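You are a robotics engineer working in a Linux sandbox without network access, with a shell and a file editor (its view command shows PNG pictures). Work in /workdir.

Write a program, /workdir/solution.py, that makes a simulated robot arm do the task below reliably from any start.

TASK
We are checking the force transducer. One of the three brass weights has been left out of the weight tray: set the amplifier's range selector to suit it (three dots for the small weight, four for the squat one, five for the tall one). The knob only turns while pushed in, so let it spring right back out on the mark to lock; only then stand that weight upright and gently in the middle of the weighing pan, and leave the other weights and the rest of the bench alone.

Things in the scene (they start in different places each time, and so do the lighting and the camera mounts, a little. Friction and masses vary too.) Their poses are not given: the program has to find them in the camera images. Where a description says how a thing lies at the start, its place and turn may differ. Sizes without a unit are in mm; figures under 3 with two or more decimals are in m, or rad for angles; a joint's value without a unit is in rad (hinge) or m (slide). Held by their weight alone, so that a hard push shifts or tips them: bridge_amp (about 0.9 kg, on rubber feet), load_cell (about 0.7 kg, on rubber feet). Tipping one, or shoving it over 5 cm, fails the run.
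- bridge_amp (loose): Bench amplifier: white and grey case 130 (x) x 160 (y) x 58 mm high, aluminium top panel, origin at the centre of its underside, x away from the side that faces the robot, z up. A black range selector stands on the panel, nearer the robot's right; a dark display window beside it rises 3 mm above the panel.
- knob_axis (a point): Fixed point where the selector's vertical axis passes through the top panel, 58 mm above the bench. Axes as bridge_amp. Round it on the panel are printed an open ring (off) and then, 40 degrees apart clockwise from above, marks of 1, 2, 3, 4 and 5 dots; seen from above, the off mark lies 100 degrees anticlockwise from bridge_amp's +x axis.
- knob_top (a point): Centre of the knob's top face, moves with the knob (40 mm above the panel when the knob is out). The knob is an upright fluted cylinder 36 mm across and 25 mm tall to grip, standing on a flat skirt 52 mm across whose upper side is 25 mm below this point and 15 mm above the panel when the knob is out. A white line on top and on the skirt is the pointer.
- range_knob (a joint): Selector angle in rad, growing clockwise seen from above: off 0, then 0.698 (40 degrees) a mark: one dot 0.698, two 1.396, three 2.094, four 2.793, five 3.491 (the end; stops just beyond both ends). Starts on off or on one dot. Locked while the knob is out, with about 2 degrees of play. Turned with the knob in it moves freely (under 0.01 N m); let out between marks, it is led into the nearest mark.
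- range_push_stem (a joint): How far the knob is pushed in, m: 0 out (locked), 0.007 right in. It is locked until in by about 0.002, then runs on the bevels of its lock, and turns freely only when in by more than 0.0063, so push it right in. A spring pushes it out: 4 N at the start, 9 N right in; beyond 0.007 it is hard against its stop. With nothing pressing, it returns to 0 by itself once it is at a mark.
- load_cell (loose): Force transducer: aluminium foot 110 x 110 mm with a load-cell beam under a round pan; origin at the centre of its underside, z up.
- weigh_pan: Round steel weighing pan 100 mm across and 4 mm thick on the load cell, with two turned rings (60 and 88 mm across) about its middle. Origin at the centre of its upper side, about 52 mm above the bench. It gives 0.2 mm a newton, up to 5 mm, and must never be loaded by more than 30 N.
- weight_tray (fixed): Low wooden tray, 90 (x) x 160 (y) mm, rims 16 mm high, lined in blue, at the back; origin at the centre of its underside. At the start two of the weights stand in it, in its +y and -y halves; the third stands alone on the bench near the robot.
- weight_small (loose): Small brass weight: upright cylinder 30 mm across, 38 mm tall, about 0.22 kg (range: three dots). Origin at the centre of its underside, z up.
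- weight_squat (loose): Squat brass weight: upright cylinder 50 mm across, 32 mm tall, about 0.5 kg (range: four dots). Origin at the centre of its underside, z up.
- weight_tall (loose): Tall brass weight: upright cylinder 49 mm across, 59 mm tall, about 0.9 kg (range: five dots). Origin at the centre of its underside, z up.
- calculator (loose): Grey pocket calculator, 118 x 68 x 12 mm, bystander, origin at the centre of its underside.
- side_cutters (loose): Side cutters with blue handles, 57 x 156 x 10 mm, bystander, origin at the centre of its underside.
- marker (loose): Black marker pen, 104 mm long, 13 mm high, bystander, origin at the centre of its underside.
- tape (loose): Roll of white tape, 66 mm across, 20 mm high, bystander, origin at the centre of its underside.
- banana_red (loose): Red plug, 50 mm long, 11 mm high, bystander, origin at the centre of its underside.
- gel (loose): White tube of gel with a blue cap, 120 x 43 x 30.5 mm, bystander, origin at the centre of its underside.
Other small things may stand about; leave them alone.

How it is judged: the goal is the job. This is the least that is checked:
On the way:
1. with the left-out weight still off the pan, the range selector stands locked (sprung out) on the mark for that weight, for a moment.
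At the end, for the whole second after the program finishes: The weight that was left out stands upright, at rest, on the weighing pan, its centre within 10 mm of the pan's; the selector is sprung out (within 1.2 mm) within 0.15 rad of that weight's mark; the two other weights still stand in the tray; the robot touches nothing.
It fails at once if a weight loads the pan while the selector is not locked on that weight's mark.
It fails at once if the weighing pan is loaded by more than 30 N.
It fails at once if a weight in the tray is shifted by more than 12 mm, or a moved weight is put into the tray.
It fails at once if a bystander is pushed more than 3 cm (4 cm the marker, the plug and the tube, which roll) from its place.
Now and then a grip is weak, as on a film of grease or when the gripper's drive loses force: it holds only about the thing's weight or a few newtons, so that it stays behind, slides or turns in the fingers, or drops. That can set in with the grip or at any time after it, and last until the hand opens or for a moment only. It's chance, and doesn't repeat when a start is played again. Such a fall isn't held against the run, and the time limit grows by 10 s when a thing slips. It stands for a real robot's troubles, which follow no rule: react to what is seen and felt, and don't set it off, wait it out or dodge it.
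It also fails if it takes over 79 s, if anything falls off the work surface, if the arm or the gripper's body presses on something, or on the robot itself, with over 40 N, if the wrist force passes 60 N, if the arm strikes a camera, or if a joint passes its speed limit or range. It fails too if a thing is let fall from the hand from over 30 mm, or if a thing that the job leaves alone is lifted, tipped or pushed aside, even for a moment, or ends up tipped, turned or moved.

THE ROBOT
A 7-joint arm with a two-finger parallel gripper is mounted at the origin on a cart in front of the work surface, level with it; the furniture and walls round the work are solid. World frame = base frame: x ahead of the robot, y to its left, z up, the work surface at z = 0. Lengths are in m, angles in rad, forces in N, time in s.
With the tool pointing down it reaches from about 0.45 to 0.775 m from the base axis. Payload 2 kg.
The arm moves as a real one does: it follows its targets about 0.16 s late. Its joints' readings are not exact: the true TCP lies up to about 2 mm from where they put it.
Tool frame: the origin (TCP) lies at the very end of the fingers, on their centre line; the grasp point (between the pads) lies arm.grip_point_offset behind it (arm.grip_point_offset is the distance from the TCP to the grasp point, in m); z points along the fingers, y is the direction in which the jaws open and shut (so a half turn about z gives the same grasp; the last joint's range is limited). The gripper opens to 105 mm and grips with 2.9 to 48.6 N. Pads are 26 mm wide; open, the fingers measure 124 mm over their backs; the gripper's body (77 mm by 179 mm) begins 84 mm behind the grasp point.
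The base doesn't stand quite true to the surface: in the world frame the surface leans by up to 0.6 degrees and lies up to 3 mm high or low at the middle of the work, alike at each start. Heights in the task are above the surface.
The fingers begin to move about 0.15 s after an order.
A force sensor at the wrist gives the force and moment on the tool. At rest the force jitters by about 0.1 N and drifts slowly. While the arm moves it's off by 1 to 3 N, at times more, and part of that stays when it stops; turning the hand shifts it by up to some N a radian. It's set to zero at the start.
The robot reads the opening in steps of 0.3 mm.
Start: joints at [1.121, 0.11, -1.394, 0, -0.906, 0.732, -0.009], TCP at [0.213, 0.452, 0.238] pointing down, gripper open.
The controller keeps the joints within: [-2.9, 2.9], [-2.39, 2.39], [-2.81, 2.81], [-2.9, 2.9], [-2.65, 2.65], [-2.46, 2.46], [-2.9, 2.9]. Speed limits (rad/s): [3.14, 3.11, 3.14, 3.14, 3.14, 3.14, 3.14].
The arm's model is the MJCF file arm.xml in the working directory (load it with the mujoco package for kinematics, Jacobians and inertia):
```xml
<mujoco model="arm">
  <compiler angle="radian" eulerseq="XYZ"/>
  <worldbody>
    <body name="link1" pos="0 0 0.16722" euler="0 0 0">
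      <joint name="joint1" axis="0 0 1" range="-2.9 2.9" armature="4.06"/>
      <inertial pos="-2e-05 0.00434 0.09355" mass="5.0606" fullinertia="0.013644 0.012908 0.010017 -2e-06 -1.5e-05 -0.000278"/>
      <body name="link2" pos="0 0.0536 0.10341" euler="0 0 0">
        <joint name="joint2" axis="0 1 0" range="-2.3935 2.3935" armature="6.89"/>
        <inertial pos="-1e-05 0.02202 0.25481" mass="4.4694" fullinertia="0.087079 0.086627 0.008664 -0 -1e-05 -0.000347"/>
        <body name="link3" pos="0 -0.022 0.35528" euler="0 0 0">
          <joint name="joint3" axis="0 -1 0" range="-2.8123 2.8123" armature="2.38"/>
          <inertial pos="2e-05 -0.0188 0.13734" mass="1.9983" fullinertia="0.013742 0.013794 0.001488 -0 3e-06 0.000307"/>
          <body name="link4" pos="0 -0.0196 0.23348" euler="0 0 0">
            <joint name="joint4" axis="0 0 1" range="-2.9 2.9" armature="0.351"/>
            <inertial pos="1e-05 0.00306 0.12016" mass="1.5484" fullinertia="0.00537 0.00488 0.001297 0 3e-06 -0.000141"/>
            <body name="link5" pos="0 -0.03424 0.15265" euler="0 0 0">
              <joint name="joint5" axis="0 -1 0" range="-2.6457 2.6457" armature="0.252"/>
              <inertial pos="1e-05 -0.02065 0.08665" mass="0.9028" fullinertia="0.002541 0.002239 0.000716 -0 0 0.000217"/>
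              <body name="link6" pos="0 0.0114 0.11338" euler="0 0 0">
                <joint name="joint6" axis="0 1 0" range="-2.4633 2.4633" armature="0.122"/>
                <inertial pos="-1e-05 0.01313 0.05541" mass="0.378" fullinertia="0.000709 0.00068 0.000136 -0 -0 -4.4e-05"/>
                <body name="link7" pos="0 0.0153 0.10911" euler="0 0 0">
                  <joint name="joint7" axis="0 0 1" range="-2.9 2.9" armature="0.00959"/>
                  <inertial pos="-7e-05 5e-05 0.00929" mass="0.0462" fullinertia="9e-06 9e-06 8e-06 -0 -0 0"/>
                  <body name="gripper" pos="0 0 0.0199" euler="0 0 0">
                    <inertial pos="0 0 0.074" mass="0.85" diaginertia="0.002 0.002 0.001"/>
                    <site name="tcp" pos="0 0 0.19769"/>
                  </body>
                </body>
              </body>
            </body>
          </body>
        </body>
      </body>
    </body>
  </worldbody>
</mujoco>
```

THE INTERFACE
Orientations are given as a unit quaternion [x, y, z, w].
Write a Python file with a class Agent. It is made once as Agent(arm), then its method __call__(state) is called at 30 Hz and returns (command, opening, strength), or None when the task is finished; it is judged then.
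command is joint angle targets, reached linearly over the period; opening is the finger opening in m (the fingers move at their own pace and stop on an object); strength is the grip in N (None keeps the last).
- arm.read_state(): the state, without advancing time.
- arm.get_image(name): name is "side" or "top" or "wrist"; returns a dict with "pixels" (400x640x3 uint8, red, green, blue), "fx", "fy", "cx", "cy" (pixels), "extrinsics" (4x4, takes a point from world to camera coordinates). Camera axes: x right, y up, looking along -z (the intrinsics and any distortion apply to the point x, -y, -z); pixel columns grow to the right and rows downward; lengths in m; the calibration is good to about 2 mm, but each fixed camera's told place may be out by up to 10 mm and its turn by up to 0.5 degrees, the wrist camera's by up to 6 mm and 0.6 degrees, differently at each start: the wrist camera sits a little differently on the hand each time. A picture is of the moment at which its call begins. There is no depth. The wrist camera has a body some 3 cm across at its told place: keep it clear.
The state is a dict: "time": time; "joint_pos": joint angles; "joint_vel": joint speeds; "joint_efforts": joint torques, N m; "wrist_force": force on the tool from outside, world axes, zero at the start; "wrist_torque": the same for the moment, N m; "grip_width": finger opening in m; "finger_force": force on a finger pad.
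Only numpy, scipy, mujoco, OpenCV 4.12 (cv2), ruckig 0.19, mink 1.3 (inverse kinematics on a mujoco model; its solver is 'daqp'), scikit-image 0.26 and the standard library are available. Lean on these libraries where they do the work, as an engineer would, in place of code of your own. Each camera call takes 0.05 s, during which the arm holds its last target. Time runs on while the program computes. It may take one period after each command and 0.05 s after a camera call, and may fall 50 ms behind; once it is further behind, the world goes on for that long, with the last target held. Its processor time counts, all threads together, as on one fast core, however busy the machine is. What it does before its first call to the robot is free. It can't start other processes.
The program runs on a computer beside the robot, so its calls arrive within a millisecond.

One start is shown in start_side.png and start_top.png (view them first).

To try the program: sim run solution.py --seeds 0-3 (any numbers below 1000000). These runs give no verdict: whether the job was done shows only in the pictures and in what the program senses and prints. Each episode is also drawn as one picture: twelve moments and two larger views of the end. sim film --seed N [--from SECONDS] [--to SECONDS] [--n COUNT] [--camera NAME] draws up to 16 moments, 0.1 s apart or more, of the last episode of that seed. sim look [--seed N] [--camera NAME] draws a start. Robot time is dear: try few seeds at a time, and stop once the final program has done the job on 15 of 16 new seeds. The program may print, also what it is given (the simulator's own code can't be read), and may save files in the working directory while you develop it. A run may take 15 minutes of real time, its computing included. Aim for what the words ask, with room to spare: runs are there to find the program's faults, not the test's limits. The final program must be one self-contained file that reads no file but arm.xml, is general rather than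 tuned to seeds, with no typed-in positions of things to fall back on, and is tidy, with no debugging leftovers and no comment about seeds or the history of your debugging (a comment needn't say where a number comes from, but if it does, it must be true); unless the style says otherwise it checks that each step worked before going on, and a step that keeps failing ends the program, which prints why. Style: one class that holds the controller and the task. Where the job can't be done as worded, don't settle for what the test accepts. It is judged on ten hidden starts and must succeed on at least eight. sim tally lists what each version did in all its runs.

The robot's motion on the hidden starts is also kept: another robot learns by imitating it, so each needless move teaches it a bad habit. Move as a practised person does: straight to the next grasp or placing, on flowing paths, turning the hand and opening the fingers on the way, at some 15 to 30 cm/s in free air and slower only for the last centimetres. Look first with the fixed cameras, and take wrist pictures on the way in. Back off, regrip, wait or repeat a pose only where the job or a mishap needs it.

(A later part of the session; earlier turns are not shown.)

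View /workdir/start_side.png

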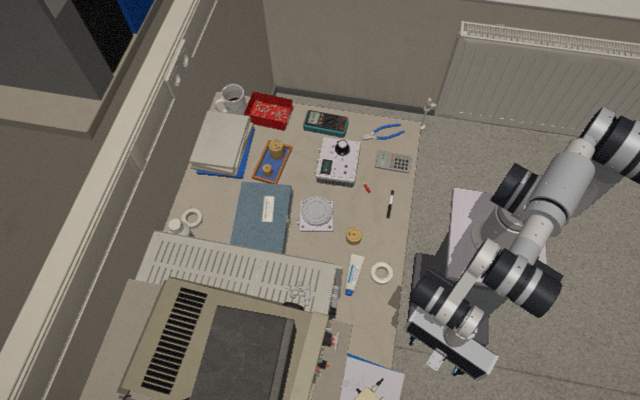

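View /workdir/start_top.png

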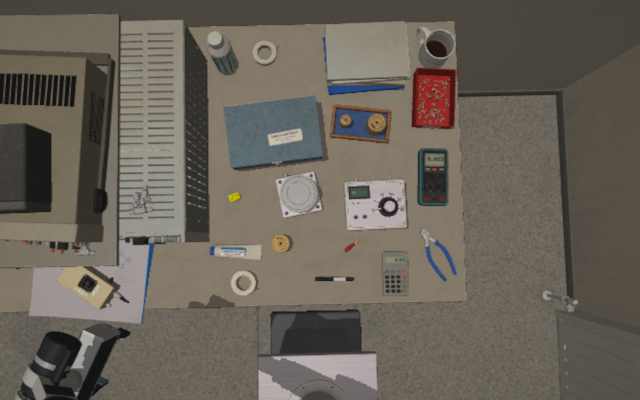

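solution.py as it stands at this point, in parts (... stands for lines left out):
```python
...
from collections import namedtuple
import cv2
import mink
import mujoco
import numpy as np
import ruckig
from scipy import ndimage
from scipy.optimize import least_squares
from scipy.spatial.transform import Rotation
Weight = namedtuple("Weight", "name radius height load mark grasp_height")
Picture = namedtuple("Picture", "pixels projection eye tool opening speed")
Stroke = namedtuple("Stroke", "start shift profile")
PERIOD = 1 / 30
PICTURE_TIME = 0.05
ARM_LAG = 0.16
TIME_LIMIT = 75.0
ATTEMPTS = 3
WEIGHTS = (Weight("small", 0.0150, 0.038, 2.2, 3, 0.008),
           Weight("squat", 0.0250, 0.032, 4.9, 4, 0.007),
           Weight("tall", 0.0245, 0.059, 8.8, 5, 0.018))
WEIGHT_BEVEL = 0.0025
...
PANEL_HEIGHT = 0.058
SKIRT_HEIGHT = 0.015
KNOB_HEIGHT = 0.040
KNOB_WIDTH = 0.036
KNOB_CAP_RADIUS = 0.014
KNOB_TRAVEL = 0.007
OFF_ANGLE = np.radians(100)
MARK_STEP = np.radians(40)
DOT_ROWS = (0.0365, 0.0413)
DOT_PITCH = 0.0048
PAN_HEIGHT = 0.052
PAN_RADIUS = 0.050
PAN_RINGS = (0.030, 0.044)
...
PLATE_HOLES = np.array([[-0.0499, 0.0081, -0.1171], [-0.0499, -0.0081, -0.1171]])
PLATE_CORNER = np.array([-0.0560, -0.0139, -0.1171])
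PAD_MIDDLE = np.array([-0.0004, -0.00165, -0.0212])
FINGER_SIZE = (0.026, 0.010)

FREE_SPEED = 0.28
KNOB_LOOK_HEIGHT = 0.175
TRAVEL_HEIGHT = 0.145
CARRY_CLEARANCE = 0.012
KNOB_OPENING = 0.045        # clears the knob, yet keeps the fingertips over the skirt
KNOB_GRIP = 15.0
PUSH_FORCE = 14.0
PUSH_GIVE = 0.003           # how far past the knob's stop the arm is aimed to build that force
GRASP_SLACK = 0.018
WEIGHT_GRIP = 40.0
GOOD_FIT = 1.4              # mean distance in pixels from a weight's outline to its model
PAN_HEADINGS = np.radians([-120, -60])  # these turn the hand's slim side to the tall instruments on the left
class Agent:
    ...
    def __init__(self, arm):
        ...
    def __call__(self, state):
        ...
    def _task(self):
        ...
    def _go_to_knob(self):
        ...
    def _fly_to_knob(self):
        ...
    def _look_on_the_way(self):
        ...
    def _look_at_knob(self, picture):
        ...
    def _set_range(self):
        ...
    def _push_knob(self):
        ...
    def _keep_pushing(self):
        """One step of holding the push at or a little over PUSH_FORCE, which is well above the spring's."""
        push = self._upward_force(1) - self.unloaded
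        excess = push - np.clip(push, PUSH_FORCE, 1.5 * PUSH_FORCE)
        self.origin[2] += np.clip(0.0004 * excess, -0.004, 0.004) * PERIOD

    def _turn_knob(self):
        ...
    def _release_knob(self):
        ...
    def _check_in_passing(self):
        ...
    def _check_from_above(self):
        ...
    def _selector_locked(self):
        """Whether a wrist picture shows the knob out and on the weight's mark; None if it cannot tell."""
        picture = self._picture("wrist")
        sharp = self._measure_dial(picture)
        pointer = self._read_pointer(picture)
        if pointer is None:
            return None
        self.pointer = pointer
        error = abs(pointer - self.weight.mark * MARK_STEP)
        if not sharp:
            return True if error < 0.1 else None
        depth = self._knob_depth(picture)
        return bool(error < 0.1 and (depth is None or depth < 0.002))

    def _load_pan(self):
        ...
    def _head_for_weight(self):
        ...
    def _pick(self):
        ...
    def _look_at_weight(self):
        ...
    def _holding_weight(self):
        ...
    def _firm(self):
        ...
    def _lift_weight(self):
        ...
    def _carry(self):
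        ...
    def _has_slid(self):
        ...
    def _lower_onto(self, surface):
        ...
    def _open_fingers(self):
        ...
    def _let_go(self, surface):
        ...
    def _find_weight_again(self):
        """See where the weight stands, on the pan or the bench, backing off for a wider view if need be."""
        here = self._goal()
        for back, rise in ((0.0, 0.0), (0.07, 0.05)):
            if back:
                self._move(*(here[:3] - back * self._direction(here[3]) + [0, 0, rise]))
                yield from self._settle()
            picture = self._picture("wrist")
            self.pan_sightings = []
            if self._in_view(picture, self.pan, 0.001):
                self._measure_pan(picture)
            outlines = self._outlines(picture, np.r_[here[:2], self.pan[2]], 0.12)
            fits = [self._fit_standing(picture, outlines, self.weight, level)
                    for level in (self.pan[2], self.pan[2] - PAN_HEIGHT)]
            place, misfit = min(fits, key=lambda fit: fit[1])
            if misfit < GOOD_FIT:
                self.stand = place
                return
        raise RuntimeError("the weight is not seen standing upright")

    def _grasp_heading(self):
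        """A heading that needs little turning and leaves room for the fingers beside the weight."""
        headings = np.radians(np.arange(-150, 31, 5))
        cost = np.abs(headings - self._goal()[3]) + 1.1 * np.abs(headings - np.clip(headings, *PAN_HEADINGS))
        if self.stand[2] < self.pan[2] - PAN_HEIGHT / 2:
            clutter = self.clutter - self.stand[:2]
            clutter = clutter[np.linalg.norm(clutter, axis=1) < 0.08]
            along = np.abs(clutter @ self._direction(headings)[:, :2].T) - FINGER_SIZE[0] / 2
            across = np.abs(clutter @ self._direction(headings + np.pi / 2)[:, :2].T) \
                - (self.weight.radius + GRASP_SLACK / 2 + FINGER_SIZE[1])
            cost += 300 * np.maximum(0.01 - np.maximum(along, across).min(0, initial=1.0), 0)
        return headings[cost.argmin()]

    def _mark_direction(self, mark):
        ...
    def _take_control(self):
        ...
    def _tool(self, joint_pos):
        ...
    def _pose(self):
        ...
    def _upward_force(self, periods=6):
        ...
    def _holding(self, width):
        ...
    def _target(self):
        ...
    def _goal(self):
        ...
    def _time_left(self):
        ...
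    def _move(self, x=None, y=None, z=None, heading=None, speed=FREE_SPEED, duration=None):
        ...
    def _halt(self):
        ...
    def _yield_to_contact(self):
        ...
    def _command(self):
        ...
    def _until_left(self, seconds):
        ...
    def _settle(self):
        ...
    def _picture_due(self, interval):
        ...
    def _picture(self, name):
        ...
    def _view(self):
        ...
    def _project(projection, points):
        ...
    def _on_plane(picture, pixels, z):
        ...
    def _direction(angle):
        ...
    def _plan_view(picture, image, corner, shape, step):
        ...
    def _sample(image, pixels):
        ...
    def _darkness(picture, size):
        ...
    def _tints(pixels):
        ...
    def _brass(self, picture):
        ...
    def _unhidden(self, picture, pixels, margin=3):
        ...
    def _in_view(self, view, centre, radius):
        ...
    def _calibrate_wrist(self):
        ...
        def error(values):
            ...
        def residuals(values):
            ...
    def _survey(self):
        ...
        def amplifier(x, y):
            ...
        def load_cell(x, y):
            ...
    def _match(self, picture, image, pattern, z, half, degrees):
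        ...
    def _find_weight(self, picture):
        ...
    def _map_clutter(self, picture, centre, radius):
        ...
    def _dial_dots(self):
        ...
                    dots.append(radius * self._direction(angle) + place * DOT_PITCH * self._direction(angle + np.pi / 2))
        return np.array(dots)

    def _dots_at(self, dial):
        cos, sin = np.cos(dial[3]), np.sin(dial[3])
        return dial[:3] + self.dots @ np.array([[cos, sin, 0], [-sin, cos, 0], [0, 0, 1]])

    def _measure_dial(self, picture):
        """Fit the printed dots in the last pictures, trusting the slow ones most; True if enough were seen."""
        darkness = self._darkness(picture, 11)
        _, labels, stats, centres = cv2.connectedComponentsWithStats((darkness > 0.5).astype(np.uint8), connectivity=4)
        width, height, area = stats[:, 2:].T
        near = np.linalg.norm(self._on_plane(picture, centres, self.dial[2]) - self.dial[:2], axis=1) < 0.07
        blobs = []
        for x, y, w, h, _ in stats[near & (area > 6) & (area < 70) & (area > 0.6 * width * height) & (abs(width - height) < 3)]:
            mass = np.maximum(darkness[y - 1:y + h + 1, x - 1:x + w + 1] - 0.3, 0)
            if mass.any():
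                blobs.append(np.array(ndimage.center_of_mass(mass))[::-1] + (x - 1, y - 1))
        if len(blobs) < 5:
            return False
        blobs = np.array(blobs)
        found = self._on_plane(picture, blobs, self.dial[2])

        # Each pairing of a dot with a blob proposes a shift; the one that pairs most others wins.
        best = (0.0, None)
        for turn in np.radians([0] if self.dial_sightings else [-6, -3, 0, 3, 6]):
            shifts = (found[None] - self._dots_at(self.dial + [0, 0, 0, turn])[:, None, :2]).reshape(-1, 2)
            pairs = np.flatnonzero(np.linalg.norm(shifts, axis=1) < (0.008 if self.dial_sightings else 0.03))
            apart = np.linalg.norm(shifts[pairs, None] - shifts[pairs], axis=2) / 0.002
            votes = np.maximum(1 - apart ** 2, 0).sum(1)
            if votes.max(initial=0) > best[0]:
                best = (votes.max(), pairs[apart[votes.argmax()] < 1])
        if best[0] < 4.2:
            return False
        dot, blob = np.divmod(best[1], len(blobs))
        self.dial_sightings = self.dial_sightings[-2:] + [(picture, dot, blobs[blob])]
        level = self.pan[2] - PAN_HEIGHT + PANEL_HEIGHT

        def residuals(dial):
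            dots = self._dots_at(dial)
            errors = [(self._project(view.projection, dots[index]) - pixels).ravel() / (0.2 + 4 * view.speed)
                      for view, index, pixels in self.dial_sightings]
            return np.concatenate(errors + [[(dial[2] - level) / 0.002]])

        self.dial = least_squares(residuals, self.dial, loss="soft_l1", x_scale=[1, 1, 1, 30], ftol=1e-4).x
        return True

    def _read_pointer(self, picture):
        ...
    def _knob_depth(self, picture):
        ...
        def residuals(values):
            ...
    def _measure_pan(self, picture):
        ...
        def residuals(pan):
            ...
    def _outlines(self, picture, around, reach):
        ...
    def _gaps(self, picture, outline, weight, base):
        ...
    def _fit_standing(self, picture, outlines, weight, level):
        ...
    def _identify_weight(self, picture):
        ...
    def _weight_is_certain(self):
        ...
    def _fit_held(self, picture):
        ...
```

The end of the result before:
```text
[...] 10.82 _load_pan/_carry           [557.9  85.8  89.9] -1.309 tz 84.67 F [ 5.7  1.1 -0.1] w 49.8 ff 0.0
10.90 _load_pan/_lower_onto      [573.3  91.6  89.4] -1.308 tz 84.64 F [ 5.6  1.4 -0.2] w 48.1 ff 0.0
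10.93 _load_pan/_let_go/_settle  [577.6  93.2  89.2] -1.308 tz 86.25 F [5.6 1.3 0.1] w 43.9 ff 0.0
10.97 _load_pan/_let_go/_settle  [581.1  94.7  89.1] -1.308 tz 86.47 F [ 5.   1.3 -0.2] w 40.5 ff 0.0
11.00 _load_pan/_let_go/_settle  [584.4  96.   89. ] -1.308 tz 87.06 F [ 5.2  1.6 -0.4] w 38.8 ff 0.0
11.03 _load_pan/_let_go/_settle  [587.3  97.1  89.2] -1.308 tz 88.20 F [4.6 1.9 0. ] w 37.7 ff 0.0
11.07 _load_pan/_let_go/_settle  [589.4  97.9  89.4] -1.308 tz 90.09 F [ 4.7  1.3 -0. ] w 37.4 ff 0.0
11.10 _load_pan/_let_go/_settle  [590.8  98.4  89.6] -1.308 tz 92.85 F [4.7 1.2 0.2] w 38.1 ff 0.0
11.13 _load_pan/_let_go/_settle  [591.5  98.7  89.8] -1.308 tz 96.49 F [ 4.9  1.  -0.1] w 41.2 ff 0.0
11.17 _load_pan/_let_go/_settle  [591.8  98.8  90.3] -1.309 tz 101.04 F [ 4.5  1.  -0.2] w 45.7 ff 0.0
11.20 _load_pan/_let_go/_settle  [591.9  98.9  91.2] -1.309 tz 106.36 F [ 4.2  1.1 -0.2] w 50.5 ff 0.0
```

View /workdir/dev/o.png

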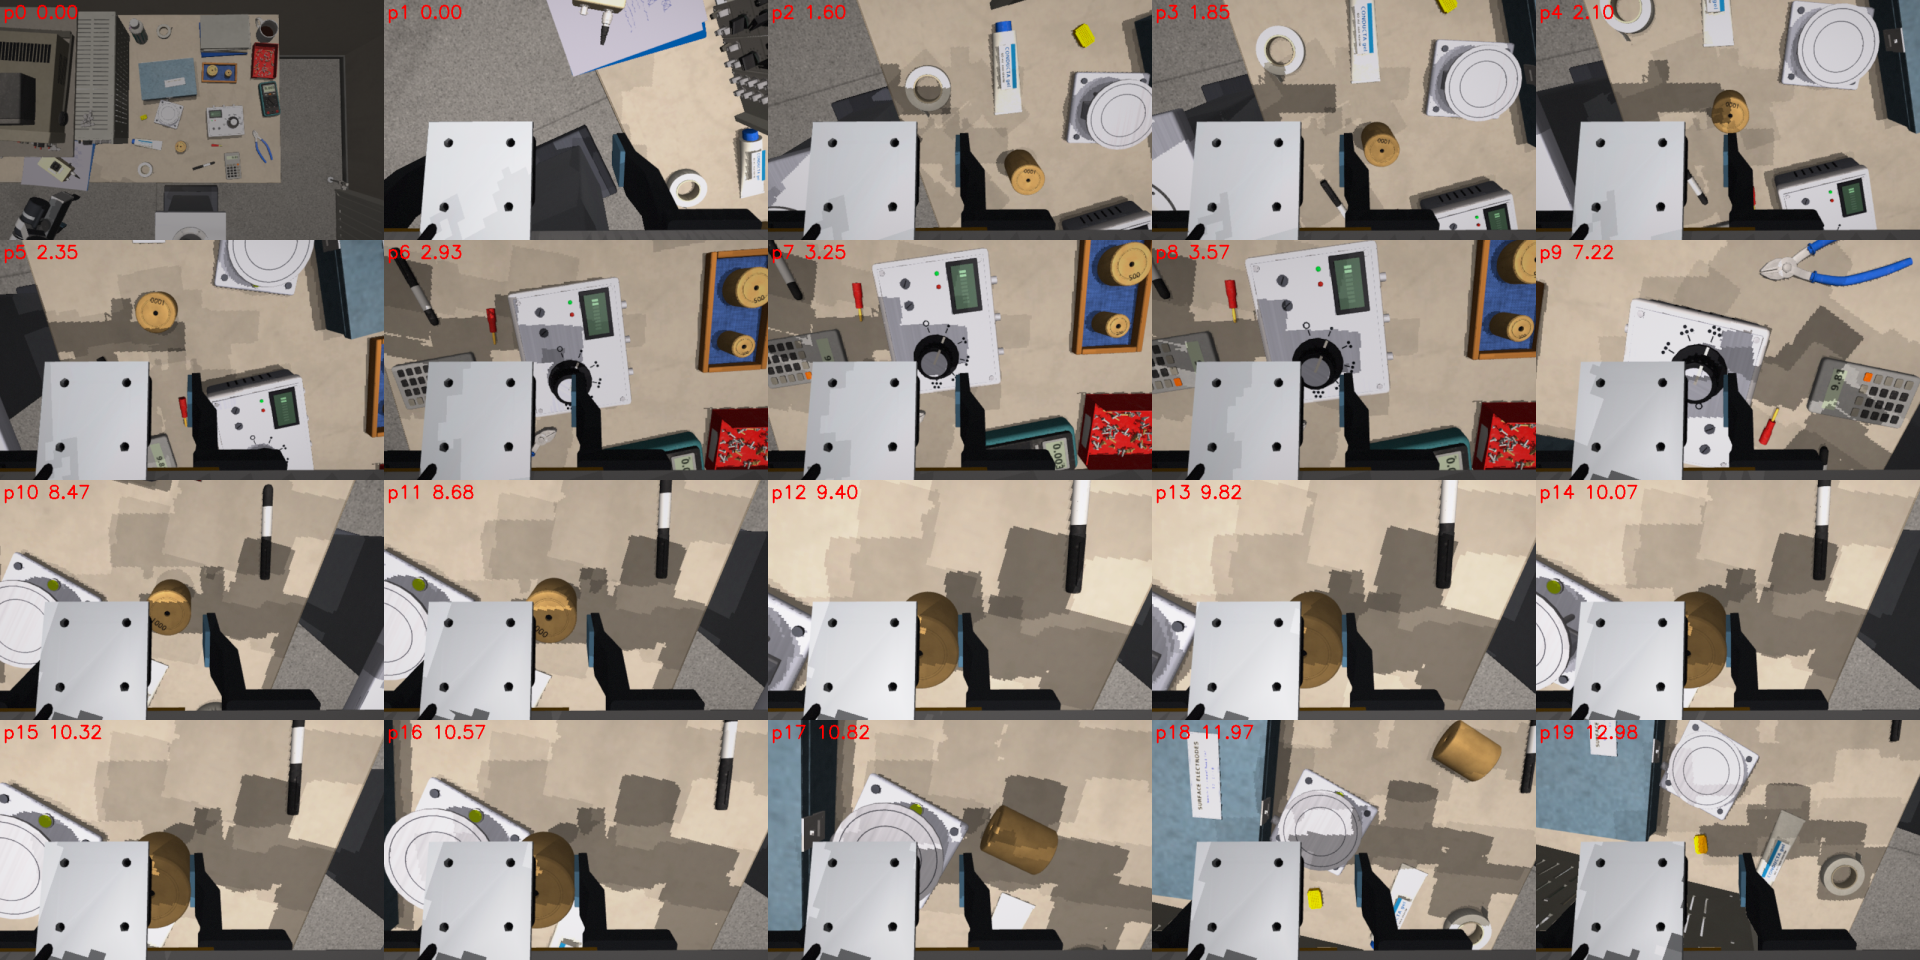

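```bash
cd /workdir; python - <<'E'
s=open('solution.py').read()
a=s.index('''        """See where the weight stands, on the pan'''); b=s.index("    def _grasp_heading")
s=s[:a]+'''        """See where the weight stands, on the pan or the bench, going up for a wider view if need be."""
        midway = (self.stand + self.pan) / 2
        for wide in (False, True):
            if wide:
                self._move(*(midway - 0.04 * self._direction(self._goal()[3]))[:2], WIDE_LOOK_HEIGHT)
                yield from self._settle()
            picture = self._picture("wrist")
            if self._in_view(picture, self.pan, 0.001):
                self.pan_sightings = []
                self._measure_pan(picture)
            outlines = self._outlines(picture, midway, 0.15)
            fits = [self._fit_standing(picture, outlines, self.weight, level)
                    for level in (self.pan[2], self.pan[2] - PAN_HEIGHT)]
            place, misfit = min(fits, key=lambda fit: fit[1])
            if misfit < GOOD_FIT:
                self.stand = place
                return
        raise RuntimeError("the weight has fallen over or is out of sight")

'''+s[b:]
s=s.replace("TRAVEL_HEIGHT = 0.145\n","WIDE_LOOK_HEIGHT = 0.22\nTRAVEL_HEIGHT = 0.145\n")
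s=s.replace('''            clutter = self.clutter - self.stand[:2]
''','''            pan_rim = self.pan + PAN_RADIUS * self.normals
            clutter = np.vstack([self.clutter, pan_rim[:, :2]]) - self.stand[:2]
''')
s=s.replace("sharp = self._measure_dial(picture)","sharp = self._measure_dial(picture, alone=True)")
s=s.replace("def _measure_dial(self, picture):","def _measure_dial(self, picture, alone=False):")
s=s.replace("self.dial_sightings = self.dial_sightings[-2:] + [","self.dial_sightings = ([] if alone else self.dial_sightings[-2:]) + [")
s=s.replace('"""Fit the printed dots in the last pictures, trusting the slow ones most; True if enough were seen."""','"""Fit the printed dots in this picture alone or in the last few; True if enough were seen."""')
s=s.replace('''        error = abs(pointer - self.weight.mark * MARK_STEP)
        if not sharp:
            return True if error < 0.1 else None
        depth = self._knob_depth(picture)
        return bool(error < 0.1 and (depth is None or depth < 0.002))''','''        on_mark = abs(pointer - self.weight.mark * MARK_STEP) < 0.12
        if not sharp:
            return True if on_mark else None
        depth = self._knob_depth(picture)
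        return bool(on_mark and (depth is None or depth < 0.003))''')
s=s.replace("0.0004 * excess","0.0007 * excess")
open('solution.py','w').write(s)
E
cat solution.py; python -m pyflakes solution.py 2>&1 | head; awk 'length>120' solution.py
```

```text
"""Set the amplifier's range for the left-out weight, then stand that weight on the pan.

The top camera finds things roughly; wrist pictures taken on the way make them exact.
The tool points down throughout, so a pose is (x, y, z, heading), the heading being the
world direction from the fingers to the wrist camera. Units are m, rad, N and s.
"""
from collections import namedtuple

import cv2
import mink
import mujoco
import numpy as np
import ruckig
from scipy import ndimage
from scipy.optimize import least_squares
from scipy.spatial.transform import Rotation

Weight = namedtuple("Weight", "name radius height load mark grasp_height")
Picture = namedtuple("Picture", "pixels projection eye tool opening speed")
Stroke = namedtuple("Stroke", "start shift profile")

PERIOD = 1 / 30
PICTURE_TIME = 0.05
ARM_LAG = 0.16
TIME_LIMIT = 75.0
ATTEMPTS = 3

WEIGHTS = (Weight("small", 0.0150, 0.038, 2.2, 3, 0.008),
           Weight("squat", 0.0250, 0.032, 4.9, 4, 0.007),
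           Weight("tall", 0.0245, 0.059, 8.8, 5, 0.018))
WEIGHT_BEVEL = 0.0025

# The amplifier. Heights of the knob's parts are above the panel, with the knob out.
PANEL_HEIGHT = 0.058
SKIRT_HEIGHT = 0.015
KNOB_HEIGHT = 0.040
KNOB_WIDTH = 0.036
KNOB_CAP_RADIUS = 0.014
KNOB_TRAVEL = 0.007
OFF_ANGLE = np.radians(100)
MARK_STEP = np.radians(40)
DOT_ROWS = (0.0365, 0.0413)
DOT_PITCH = 0.0048

PAN_HEIGHT = 0.052
PAN_RADIUS = 0.050
PAN_RINGS = (0.030, 0.044)

# Parts of the hand that the wrist camera sees, in the tool frame: a plate with two holes,
# and the middle of the blue pad's image, given for shut fingers.
PLATE_HOLES = np.array([[-0.0499, 0.0081, -0.1171], [-0.0499, -0.0081, -0.1171]])
PLATE_CORNER = np.array([-0.0560, -0.0139, -0.1171])
PAD_MIDDLE = np.array([-0.0004, -0.00165, -0.0212])
FINGER_SIZE = (0.026, 0.010)

FREE_SPEED = 0.28
KNOB_LOOK_HEIGHT = 0.175
WIDE_LOOK_HEIGHT = 0.22
TRAVEL_HEIGHT = 0.145
CARRY_CLEARANCE = 0.012
KNOB_OPENING = 0.045        # clears the knob, yet keeps the fingertips over the skirt
KNOB_GRIP = 15.0
PUSH_FORCE = 14.0
PUSH_GIVE = 0.003           # how far past the knob's stop the arm is aimed to build that force
GRASP_SLACK = 0.018
WEIGHT_GRIP = 40.0
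GOOD_FIT = 1.4              # mean distance in pixels from a weight's outline to its model
PAN_HEADINGS = np.radians([-120, -60])  # these turn the hand's slim side to the tall instruments on the left


class Agent:
    """Controller and task. The task is a generator that yields once a control period."""

    def __init__(self, arm):
        cv2.setNumThreads(1)
        self.arm = arm
        self.model = mujoco.MjModel.from_xml_path("arm.xml")
        self.data = mujoco.MjData(self.model)
        self.joints = mink.Configuration(self.model)
        self.tool_task = mink.FrameTask("tcp", "site", position_cost=1.0, orientation_cost=0.5)
        self.posture_task = mink.PostureTask(self.model, [1e-4, 1e-3, 1e-3, 1e-2, 1e-3, 1e-3, 1e-5])
        self.joint_limits = [mink.ConfigurationLimit(self.model)]

        self.state = None
        self.clock = 0.0            # time along the strokes
        self.last_command = None
        self.last_picture = -np.inf
        self.origin = None          # pose to which the running strokes are added
        self.strokes = []
        self.opening = 0.105
        self.strength = KNOB_GRIP
        self.upward_forces = []
        self.unloaded = 0.0         # upward force reading with the hand free

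        self.lens = None
        self.told_mount = None      # wrist camera in the tool frame
        self.mount_error = np.eye(4)

        self.dial = None            # knob axis on the panel and the amplifier's turn: x, y, z, yaw
        self.dial_sightings = []
        self.pointer = None         # selector angle
        self.pan = None
        self.pan_sightings = []
        self.stand = None           # centre of the weight's underside
        self.weight = None
        self.misfits = []           # for each picture, how badly each of WEIGHTS fits
        self.weight_touched = False
        self.hang = 0.0             # from the fingertips down to the held weight's underside
        self.hang_error = 0.0       # by how much wrist pictures overstate that in this grip
        self.clutter = None         # bench points taken up by other things
        self.dots = self._dial_dots()
        self.normals = self._direction(np.arange(48) * np.pi / 24)
        self.steps = self._task()

    def __call__(self, state):
        self.state = state
        self.upward_forces.append(state["wrist_force"][2])
        try:
            if state["time"] > TIME_LIMIT:
                raise RuntimeError("out of time")
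            next(self.steps)
        except StopIteration:
            return None
        except RuntimeError as reason:
            print(f"Stopped: {reason}")
            return None
        return self._command(), self.opening, self.strength

    # ---------------------------------------------------------------- task

    def _task(self):
        self._take_control()
        self._survey()
        self._calibrate_wrist()
        yield from self._go_to_knob()
        yield from self._set_range()
        yield from self._load_pan()
        print(f"Done: the {self.weight.name} weight stands on the pan, with the selector on {self.weight.mark} dots.")

    def _go_to_knob(self):
        """Fly to the knob, measuring the weight, the pan and the dial as they pass."""
        rough = self.stand[:2].copy()
        self.opening = KNOB_OPENING
        yield from self._fly_to_knob()
        if not self.pan_sightings or not self._weight_is_certain():
            self.pan_sightings, self.misfits = [], []
            for place in (self.pan, self.stand):
                self._move(*(place - 0.04 * self._direction(self._goal()[3]))[:2])
                yield from self._settle()
                self._look_on_the_way()
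            if not self.pan_sightings or not self._weight_is_certain():
                raise RuntimeError("the wrist camera cannot make out the weight and the pan")
            yield from self._fly_to_knob()
        self.clutter += self.stand[:2] - rough

    def _fly_to_knob(self):
        self._move(*self.dial[:2], KNOB_LOOK_HEIGHT, self._mark_direction(0.5))
        arrival = self.clock + self._time_left()
        while self.clock < arrival - 0.45 or self.pointer is None:
            if self.clock > arrival + 1.5:
                raise RuntimeError("the wrist camera cannot read the selector")
            if self._picture_due(0.25):
                self._look_on_the_way()
                self._move(*self.dial[:2], duration=max(arrival - self.clock, 0.4))
            yield

    def _look_on_the_way(self):
        """Take a wrist picture if it would show something that is still wanted."""
        view = self._view()
        pointer_places = self.dial[:3] + [0, 0, SKIRT_HEIGHT] + 0.021 * self._direction(self._mark_direction(np.arange(2)))
        weight = len(self.misfits) < 3 and self._in_view(view, self.stand, 0.035)
        pan = len(self.pan_sightings) < 2 and self._in_view(view, self.pan, 0.03)
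        dial = all(self._in_view(view, place, 0.001) for place in pointer_places)
        if not (weight or pan or dial):
            return
        picture = self._picture("wrist")
        rough = self.pan.copy()
        if pan and self._measure_pan(picture):
            self.stand[2] = self.pan[2] - PAN_HEIGHT
            if not self.dial_sightings:
                self.dial[:3] += self.pan - rough   # the top camera is out by much the same for both
        if weight:
            self._identify_weight(picture)
        if dial:
            self._look_at_knob(picture)

    def _look_at_knob(self, picture):
        if self._measure_dial(picture):
            pointer = self._read_pointer(picture)
            self.pointer = self.pointer if pointer is None else pointer

    def _set_range(self):
        """Lock the selector on the weight's mark; ends with the hand on its way to the weight."""
        for _ in range(ATTEMPTS):
            pushed = yield from self._push_knob()
            if pushed:
                yield from self._turn_knob()
            yield from self._release_knob()
            if pushed:
                self._head_for_weight()
                if (yield from self._check_in_passing()):
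                    return
            if (yield from self._check_from_above()):
                self._head_for_weight()
                return
            self._move(*self.dial[:2], heading=self._mark_direction(self.pointer / MARK_STEP))
            yield from self._until_left(0.2)
        raise RuntimeError("the selector does not lock on its mark")

    def _push_knob(self):
        """Press the skirt down with the fingertips and close on the knob; True if it is right in."""
        self._move(z=self.dial[2] + SKIRT_HEIGHT + 0.002, speed=0.16)
        while self._time_left() > 0.15:
            clear = self._pose()[2] > self.dial[2] + KNOB_HEIGHT + 0.035
            if clear and self._picture_due(0.3):
                self._look_at_knob(self._picture("wrist"))
                self._move(*self.dial[:2], duration=0.3)
            yield
        self.unloaded = self._upward_force()
        bottom = self.dial[2] + SKIRT_HEIGHT - KNOB_TRAVEL
        self._move(z=bottom - PUSH_GIVE, speed=0.02)
        deadline = self.clock + 4.0
        while self.clock < deadline and self._pose()[2] > bottom - 0.006:
            push = self._upward_force(1) - self.unloaded
            if push > 2.5:
                self.opening, self.strength = KNOB_WIDTH - 0.008, KNOB_GRIP
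            if push > PUSH_FORCE:
                self._halt()
            if self._time_left() <= 0:
                self._keep_pushing()
            if push > PUSH_FORCE - 2.5 and self._pose()[2] < bottom + 0.002 and self._holding(KNOB_WIDTH):
                return True
            if push > 2 * PUSH_FORCE:
                break
            yield
        self._yield_to_contact()
        return False

    def _keep_pushing(self):
        """One step of holding the push at or a little over PUSH_FORCE, which is well above the spring's."""
        push = self._upward_force(1) - self.unloaded
        excess = push - np.clip(push, PUSH_FORCE, 1.5 * PUSH_FORCE)
        self.origin[2] += np.clip(0.0007 * excess, -0.004, 0.004) * PERIOD

    def _turn_knob(self):
        self._move(heading=self._goal()[3] - (self.weight.mark * MARK_STEP - self.pointer))
        deadline = self.clock + self._time_left() + 1.0
        while self.clock < deadline and (self._time_left() > 0 or abs(self._pose()[3] - self._goal()[3]) > 0.02):
            if np.linalg.norm(self.state["wrist_force"]) > 45:
                self._halt()
                return
            self._keep_pushing()
            yield

    def _release_knob(self):
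        """Loosen the fingers and rise, so that the knob springs out under the fingertips."""
        self.opening = KNOB_OPENING
        self._move(z=TRAVEL_HEIGHT, speed=0.2)
        while self._time_left() > 0 and self._pose()[2] < self.dial[2] + SKIRT_HEIGHT + 0.008:
            yield

    def _check_in_passing(self):
        """True if the selector is seen locked on its mark as the hand leaves it."""
        while self._time_left() > 0.3:
            cap = self.dial[:3] + [0, 0, KNOB_HEIGHT] + 0.004 * self._direction(self._pose()[3])
            if self._picture_due(0.15) and self._in_view(self._view(), cap, 0.001):
                locked = self._selector_locked()
                if locked is not None:
                    return locked
            yield
        return False

    def _check_from_above(self):
        """Go back over the knob and read it; True if it is locked on its mark."""
        self.opening = KNOB_OPENING
        for heading in (None, self._mark_direction(self.weight.mark / 2), self._mark_direction(0)):
            self._move(*self.dial[:2], KNOB_LOOK_HEIGHT, heading)
            yield from self._until_left(0.0)
            locked = self._selector_locked()
            if locked is not None:
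                return locked
        raise RuntimeError("the selector cannot be read")

    def _selector_locked(self):
        """Whether a wrist picture shows the knob out and on the weight's mark; None if it cannot tell."""
        picture = self._picture("wrist")
        sharp = self._measure_dial(picture, alone=True)
        pointer = self._read_pointer(picture)
        if pointer is None:
            return None
        self.pointer = pointer
        on_mark = abs(pointer - self.weight.mark * MARK_STEP) < 0.12
        if not sharp:
            return True if on_mark else None
        depth = self._knob_depth(picture)
        return bool(on_mark and (depth is None or depth < 0.003))

    def _load_pan(self):
        """Stand the weight on the middle of the pan, taking it up again wherever it slips."""
        for _ in range(ATTEMPTS + 1):
            surface = self.stand[2]
            if (yield from self._pick()):
                if (yield from self._lift_weight()):
                    surface = self.pan[2]
                    yield from self._carry()
                yield from self._lower_onto(surface)
            yield from self._let_go(surface)
            yield from self._find_weight_again()
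            if np.linalg.norm(self.stand - self.pan) < 0.006:
                return
            print("The weight slipped or is off the middle of the pan; taking it up again.")
            self._head_for_weight()
        raise RuntimeError("the weight keeps slipping or missing the middle of the pan")

    def _head_for_weight(self):
        self._move(*self.stand[:2], heading=self._grasp_heading())

    def _pick(self):
        """Come down round the weight and grip it; True if the grip is firm."""
        weight = self.weight
        self.opening = 2 * weight.radius + GRASP_SLACK
        yield from self._until_left(0.5)
        self._move(z=self.stand[2] + weight.grasp_height, speed=0.2)
        self.unloaded = self._upward_force()
        while self._time_left() > 0:
            above = self._pose()[:3] - self.stand
            if above[2] > weight.height + 0.03 and np.hypot(*above[:2]) < 0.012 and self._picture_due(0.2):
                self._look_at_weight()
            if self._upward_force(1) - self.unloaded > 8:
                self._yield_to_contact()
                return False
            yield
        self.weight_touched = True
        for _ in range(2):
            self.opening, self.strength = 2 * weight.radius - 0.012, WEIGHT_GRIP
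            deadline = self.clock + 0.6
            while self.clock < deadline:
                if self._holding_weight() and self._firm():
                    self.hang = self._pose()[2] - self.stand[2]
                    seen = self._fit_held(self._picture("wrist"))
                    self.hang_error = 0.0 if seen is None else np.clip(seen - self.hang, -0.004, 0.004)
                    return True
                yield
            yield from self._open_fingers()
< truncated lines 345-713 >
...meError("the amplifier is not in the top picture")
        self.dial = np.r_[place, yaw]
        self.pan, _, score = self._match(picture, blue, load_cell, PAN_HEIGHT / 2, 0.07, np.arange(-45, 45, 9))
        if score < 0.45:
            raise RuntimeError("the load cell is not in the top picture")
        self.pan[2] = PAN_HEIGHT
        self._find_weight(picture)

    def _match(self, picture, image, pattern, z, half, degrees):
        """Best place, turn and score of a drawn pattern within the arm's reach on the bench."""
        step, corner = 0.003, np.array([0.28, -0.42, z])
        plan = self._plan_view(picture, image, corner, (185, 260), step)
        count = round(half / step)
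        x, y = np.mgrid[-count:count + 1, -count:count + 1] * step
        found = []
        for yaw in np.radians(degrees):
            cos, sin = np.cos(yaw), np.sin(yaw)
            template = cv2.GaussianBlur(pattern(cos * x + sin * y, cos * y - sin * x).astype(np.float32), (3, 3), 0.6)
            _, score, _, (column, row) = cv2.minMaxLoc(cv2.matchTemplate(plan, template, cv2.TM_CCOEFF_NORMED))
            found.append((corner + step * np.array([row + count, column + count, 0]), yaw, score))
        return max(found, key=lambda match: match[2])

    def _find_weight(self, picture):
        """The left-out weight is the round brass thing with a dark middle and no blue lining round it."""
        redness, warmth = self._tints(picture.pixels)
        darkness = self._darkness(picture, 5)
        candidates = []
        for contour in cv2.findContours(self._brass(picture), cv2.RETR_EXTERNAL, cv2.CHAIN_APPROX_NONE)[0]:
            if not 20 < len(contour) < 100:
                continue
            outline = self._on_plane(picture, contour[:, 0], 0.04).astype(np.float32)
            centre, radius = cv2.minEnclosingCircle(outline)
            centre = np.r_[centre, 0.04]
            fill = cv2.contourArea(outline) / (np.pi * radius ** 2)
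            around = centre + (radius + 0.006) * self._direction(np.arange(24) * np.pi / 12)
            lining = np.mean(self._sample(warmth, self._project(picture.projection, around)) < -0.5)
            u, v = np.rint(self._project(picture.projection, centre)).astype(int)
            if 0.011 < radius < 0.034 and fill > 0.6 and lining < 0.2 and 0.3 < np.hypot(*centre[:2]) < 0.8:
                candidates.append((fill + darkness[v - 3:v + 4, u - 3:u + 4].max(), centre, radius))
        if not candidates:
            raise RuntimeError("no weight is seen outside the tray")
        _, centre, radius = max(candidates, key=lambda candidate: candidate[0])
        self.stand = np.r_[centre[:2], 0.0]
        self._map_clutter(picture, centre[:2], radius)

    def _map_clutter(self, picture, centre, radius):
        """Note the points round the weight that look like neither the bench nor a shadow on it."""
        points = centre + np.mgrid[-0.2:0.2:0.003, -0.2:0.2:0.003].reshape(2, -1).T
        distance = np.linalg.norm(points - centre, axis=1)
        pixels = self._project(picture.projection, np.c_[points, np.full(len(points), 0.02)])
        grey = np.log(cv2.cvtColor(picture.pixels, cv2.COLOR_RGB2GRAY).astype(np.float32) + 4)
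        colours = np.stack([self._sample(channel, pixels) for channel in (grey, *self._tints(picture.pixels))], -1)
        colours -= np.median(colours[distance < 0.1], 0)
        bench = ((colours > (-0.7, -0.1, -0.12)) & (colours < (0.2, 0.1, 0.12))).all(1)
        self.clutter = points[~bench & (distance > radius + 0.007)]

    # -------------------------------------------------------- wrist camera

    def _dial_dots(self):
        """The printed dots, from the knob's axis, in the amplifier's axes."""
        dots = []
        for mark in range(1, 6):
            angle = OFF_ANGLE - mark * MARK_STEP
            for radius, count in zip(DOT_ROWS, (min(mark, 3), max(mark - 3, 0))):
                for place in np.arange(count) - (count - 1) / 2:
                    dots.append(radius * self._direction(angle) + place * DOT_PITCH * self._direction(angle + np.pi / 2))
        return np.array(dots)

    def _dots_at(self, dial):
        cos, sin = np.cos(dial[3]), np.sin(dial[3])
        return dial[:3] + self.dots @ np.array([[cos, sin, 0], [-sin, cos, 0], [0, 0, 1]])

    def _measure_dial(self, picture, alone=False):
        """Fit the printed dots in this picture alone or in the last few; True if enough were seen."""
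        darkness = self._darkness(picture, 11)
        _, labels, stats, centres = cv2.connectedComponentsWithStats((darkness > 0.5).astype(np.uint8), connectivity=4)
        width, height, area = stats[:, 2:].T
        near = np.linalg.norm(self._on_plane(picture, centres, self.dial[2]) - self.dial[:2], axis=1) < 0.07
        blobs = []
        for x, y, w, h, _ in stats[near & (area > 6) & (area < 70) & (area > 0.6 * width * height) & (abs(width - height) < 3)]:
            mass = np.maximum(darkness[y - 1:y + h + 1, x - 1:x + w + 1] - 0.3, 0)
            if mass.any():
                blobs.append(np.array(ndimage.center_of_mass(mass))[::-1] + (x - 1, y - 1))
        if len(blobs) < 5:
            return False
        blobs = np.array(blobs)
        found = self._on_plane(picture, blobs, self.dial[2])

        # Each pairing of a dot with a blob proposes a shift; the one that pairs most others wins.
        best = (0.0, None)
        for turn in np.radians([0] if self.dial_sightings else [-6, -3, 0, 3, 6]):
            shifts = (found[None] - self._dots_at(self.dial + [0, 0, 0, turn])[:, None, :2]).reshape(-1, 2)
            pairs = np.flatnonzero(np.linalg.norm(shifts, axis=1) < (0.008 if self.dial_sightings else 0.03))
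            apart = np.linalg.norm(shifts[pairs, None] - shifts[pairs], axis=2) / 0.002
            votes = np.maximum(1 - apart ** 2, 0).sum(1)
            if votes.max(initial=0) > best[0]:
                best = (votes.max(), pairs[apart[votes.argmax()] < 1])
        if best[0] < 4.2:
            return False
        dot, blob = np.divmod(best[1], len(blobs))
        self.dial_sightings = ([] if alone else self.dial_sightings[-2:]) + [(picture, dot, blobs[blob])]
        level = self.pan[2] - PAN_HEIGHT + PANEL_HEIGHT

        def residuals(dial):
            dots = self._dots_at(dial)
            errors = [(self._project(view.projection, dots[index]) - pixels).ravel() / (0.2 + 4 * view.speed)
                      for view, index, pixels in self.dial_sightings]
            return np.concatenate(errors + [[(dial[2] - level) / 0.002]])

        self.dial = least_squares(residuals, self.dial, loss="soft_l1", x_scale=[1, 1, 1, 30], ftol=1e-4).x
        return True

    def _read_pointer(self, picture):
        """The selector's angle from the white line on the skirt and the top's rim, or None."""
        grey = cv2.cvtColor(picture.pixels, cv2.COLOR_RGB2GRAY)
        angles = np.radians(np.arange(-30, 330))
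        directions = self._direction(self.dial[3] + OFF_ANGLE - angles)
        facing = directions[:, :2] @ (picture.eye - self.dial[:3])[:2] > -0.01
        contrast = np.zeros(len(angles))
        for radii, height, exposed in (((0.021, 0.0225, 0.024), SKIRT_HEIGHT, facing), ((0.0155, 0.016), KNOB_HEIGHT, True)):
            pixels = self._project(picture.projection, self.dial[:3] + [0, 0, height] + np.multiply.outer(radii, directions))
            shade = np.log(self._sample(grey, pixels).mean(0) + 10)
            ridge = shade - np.maximum(np.roll(shade, 10), np.roll(shade, -10))
            contrast += np.maximum(ridge, 0) * (exposed & self._unhidden(picture, pixels).all(0))
        peak = contrast.argmax()
        if contrast[peak] < 0.7:
            return None
        near = np.abs(angles - angles[peak]) < np.radians(7)
        return np.average(angles[near], weights=contrast[near])

    def _knob_depth(self, picture):
        """How far the knob is in, from the edge of its bright cap, or None if that is hidden."""
        grey = cv2.cvtColor(picture.pixels, cv2.COLOR_RGB2GRAY)
        top = self.dial[:3] + [0, 0, KNOB_HEIGHT]
        radii = KNOB_CAP_RADIUS + np.linspace(-0.004, 0.0025, 27)
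        directions = self._direction(np.arange(36) * np.pi / 18)
        pixels = self._project(picture.projection, top + np.multiply.outer(radii, directions))
        shade = self._sample(grey, pixels)
        fall = shade[:-4] - shade[4:]
        edge = fall.argmax(0) + 2
        good = self._unhidden(picture, pixels).all(0) & (fall.max(0) > 25)
        if good.sum() < 12:
            return None
        rim = pixels[edge, np.arange(36)][good]

        def residuals(values):
            depth, radius = values
            return (np.linalg.norm(self._on_plane(picture, rim, top[2] - depth) - top[:2], axis=1) - radius) / 0.0003

        return least_squares(residuals, [0, KNOB_CAP_RADIUS], loss="cauchy", x_scale=1e-3, ftol=1e-4).x[0]

    def _measure_pan(self, picture):
        """Fit the pan's two rings in this and the earlier pictures; True if they were seen."""
        darkness = cv2.GaussianBlur(np.minimum(self._darkness(picture, 11), 0.1), (3, 3), 0.7)
        step = 0.001
        plan = self._plan_view(picture, darkness, self.pan - [0.08, 0.08, 0], (161, 161), step)
        distance = np.hypot(*np.mgrid[-48:49, -48:49]) * step
        template = sum(np.exp(-((distance - ring) / 0.0015) ** 2) for ring in PAN_RINGS).astype(np.float32)
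        _, score, _, (column, row) = cv2.minMaxLoc(cv2.matchTemplate(plan, template, cv2.TM_CCOEFF_NORMED))
        if score < 0.25:
            return False
        centre = self.pan + step * np.array([row - 32, column - 32, 0])

        rings = np.repeat(PAN_RINGS, 36)
        directions = self._direction(np.arange(72) * np.pi / 18)
        radii = rings + np.linspace(-0.004, 0.004, 27)[:, None]
        pixels = self._project(picture.projection, centre + radii[..., None] * directions)
        dark = self._sample(darkness, pixels)
        good = self._unhidden(picture, pixels).all(0) & (np.ptp(dark, axis=0) > 0.03)
        if good.sum() < 36:
            return False
        mass = np.maximum(dark - (dark.max(0) + dark.min(0)) / 2, 0)[:, good, None]
        self.pan_sightings.append((picture, rings[good], (mass * pixels[:, good]).sum(0) / mass.sum(0)))

        def residuals(pan):
            return np.concatenate([np.linalg.norm(self._on_plane(view, points, pan[2]) - pan[:2], axis=1) - ring
                                   for view, ring, points in self.pan_sightings]) / 0.0003

        self.pan = least_squares(residuals, centre, loss="cauchy", ftol=1e-4).x
        return True

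    def _outlines(self, picture, around, reach):
        """Unhidden convex outlines of the brass patches within reach of a point, the largest first."""
        brass = cv2.morphologyEx(self._brass(picture), cv2.MORPH_OPEN, np.ones((3, 3)))
        patches = cv2.findContours(brass, cv2.RETR_EXTERNAL, cv2.CHAIN_APPROX_NONE)[0]
        outlines = []
        for patch in sorted((patch for patch in patches if len(patch) > 50), key=cv2.contourArea, reverse=True):
            outline = patch[::2, 0]
            if np.linalg.norm(self._on_plane(picture, outline.mean(0), around[2]) - around[:2]) < reach:
                extent = outline @ self.normals[:, :2].T
                on_hull = (extent - extent.max(0)).max(1) > -0.7
                outlines.append(outline[on_hull & self._unhidden(picture, outline)])
        return [outline for outline in outlines if len(outline) >= 8]

    def _gaps(self, picture, outline, weight, base):
        """Distances in pixels from outline points to the silhouette of the weight standing on base."""
        rims = [base + (weight.radius - inset) * self.normals + [0, 0, z] for inset, z in
                ((WEIGHT_BEVEL, 0), (0, WEIGHT_BEVEL), (0, weight.height - WEIGHT_BEVEL), (WEIGHT_BEVEL, weight.height))]
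        silhouette = (self._project(picture.projection, np.vstack(rims)) @ self.normals[:, :2].T).max(0)
        return (outline @ self.normals[:, :2].T - silhouette).max(1) + 0.5    # outline pixels lie just inside

    def _fit_standing(self, picture, outlines, weight, level):
        """Where the weight best fits an outline when it stands at a level, and the misfit in pixels."""
        fits = [(None, np.inf)]
        for outline in outlines[:3]:
            if len(outline) >= 25:
                fit = least_squares(lambda xy: self._gaps(picture, outline, weight, np.r_[xy, level]),
                                    self._on_plane(picture, outline.mean(0), level + weight.height / 2),
                                    loss="cauchy", ftol=1e-3, max_nfev=15)
                fits.append((np.r_[fit.x, level], np.abs(fit.fun).mean()))
        return min(fits, key=lambda fit: fit[1])

    def _identify_weight(self, picture):
        """Tell which weight was left out by the silhouette that fits best over all pictures."""
        outlines = self._outlines(picture, self.stand + [0, 0, 0.02], 0.045)[:1]
        places, misfits = zip(*[self._fit_standing(picture, outlines, weight, self.stand[2]) for weight in WEIGHTS])
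        if min(misfits) < GOOD_FIT:
            self.misfits.append(misfits)
            best = np.sum(self.misfits, 0).argmin()
            self.weight, self.stand = WEIGHTS[best], places[best]

    def _weight_is_certain(self):
        if not self.misfits:
            return False
        best, second = np.sort(np.mean(self.misfits, 0))[:2]
        return second > 2.5 * best

    def _fit_held(self, picture):
        """How far the held weight's underside is below the fingertips, or None if it is not seen."""
        tips = picture.tool[:3, 3]
        outlines = self._outlines(picture, tips, 0.04)
        if not outlines:
            return None
        fit = least_squares(lambda hang: self._gaps(picture, outlines[0], self.weight, tips - [0, 0, hang[0]]),
                            [self.hang], loss="cauchy", ftol=1e-3, max_nfev=20)
        return fit.x[0] if np.median(np.abs(fit.fun)) < GOOD_FIT else None
        pointer_places = self.dial[:3] + [0, 0, SKIRT_HEIGHT] + 0.021 * self._direction(self._mark_direction(np.arange(2)))
        return Picture(image["pixels"], lens @ np.linalg.inv(camera)[:3], camera[:3, 3], tool, state["grip_width"], speed)
            return np.r_[(self._project(projection, marks) - seen).ravel() / 0.3, values[:3] / 0.004, values[3:] / 0.006]
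                    dots.append(radius * self._direction(angle) + place * DOT_PITCH * self._direction(angle + np.pi / 2))
        for x, y, w, h, _ in stats[near & (area > 6) & (area < 70) & (area > 0.6 * width * height) & (abs(width - height) < 3)]:
        for radii, height, exposed in (((0.021, 0.0225, 0.024), SKIRT_HEIGHT, facing), ((0.0155, 0.016), KNOB_HEIGHT, True)):
            pixels = self._project(picture.projection, self.dial[:3] + [0, 0, height] + np.multiply.outer(radii, directions))
                ((WEIGHT_BEVEL, 0), (0, WEIGHT_BEVEL), (0, weight.height - WEIGHT_BEVEL), (WEIGHT_BEVEL, weight.height))]
```

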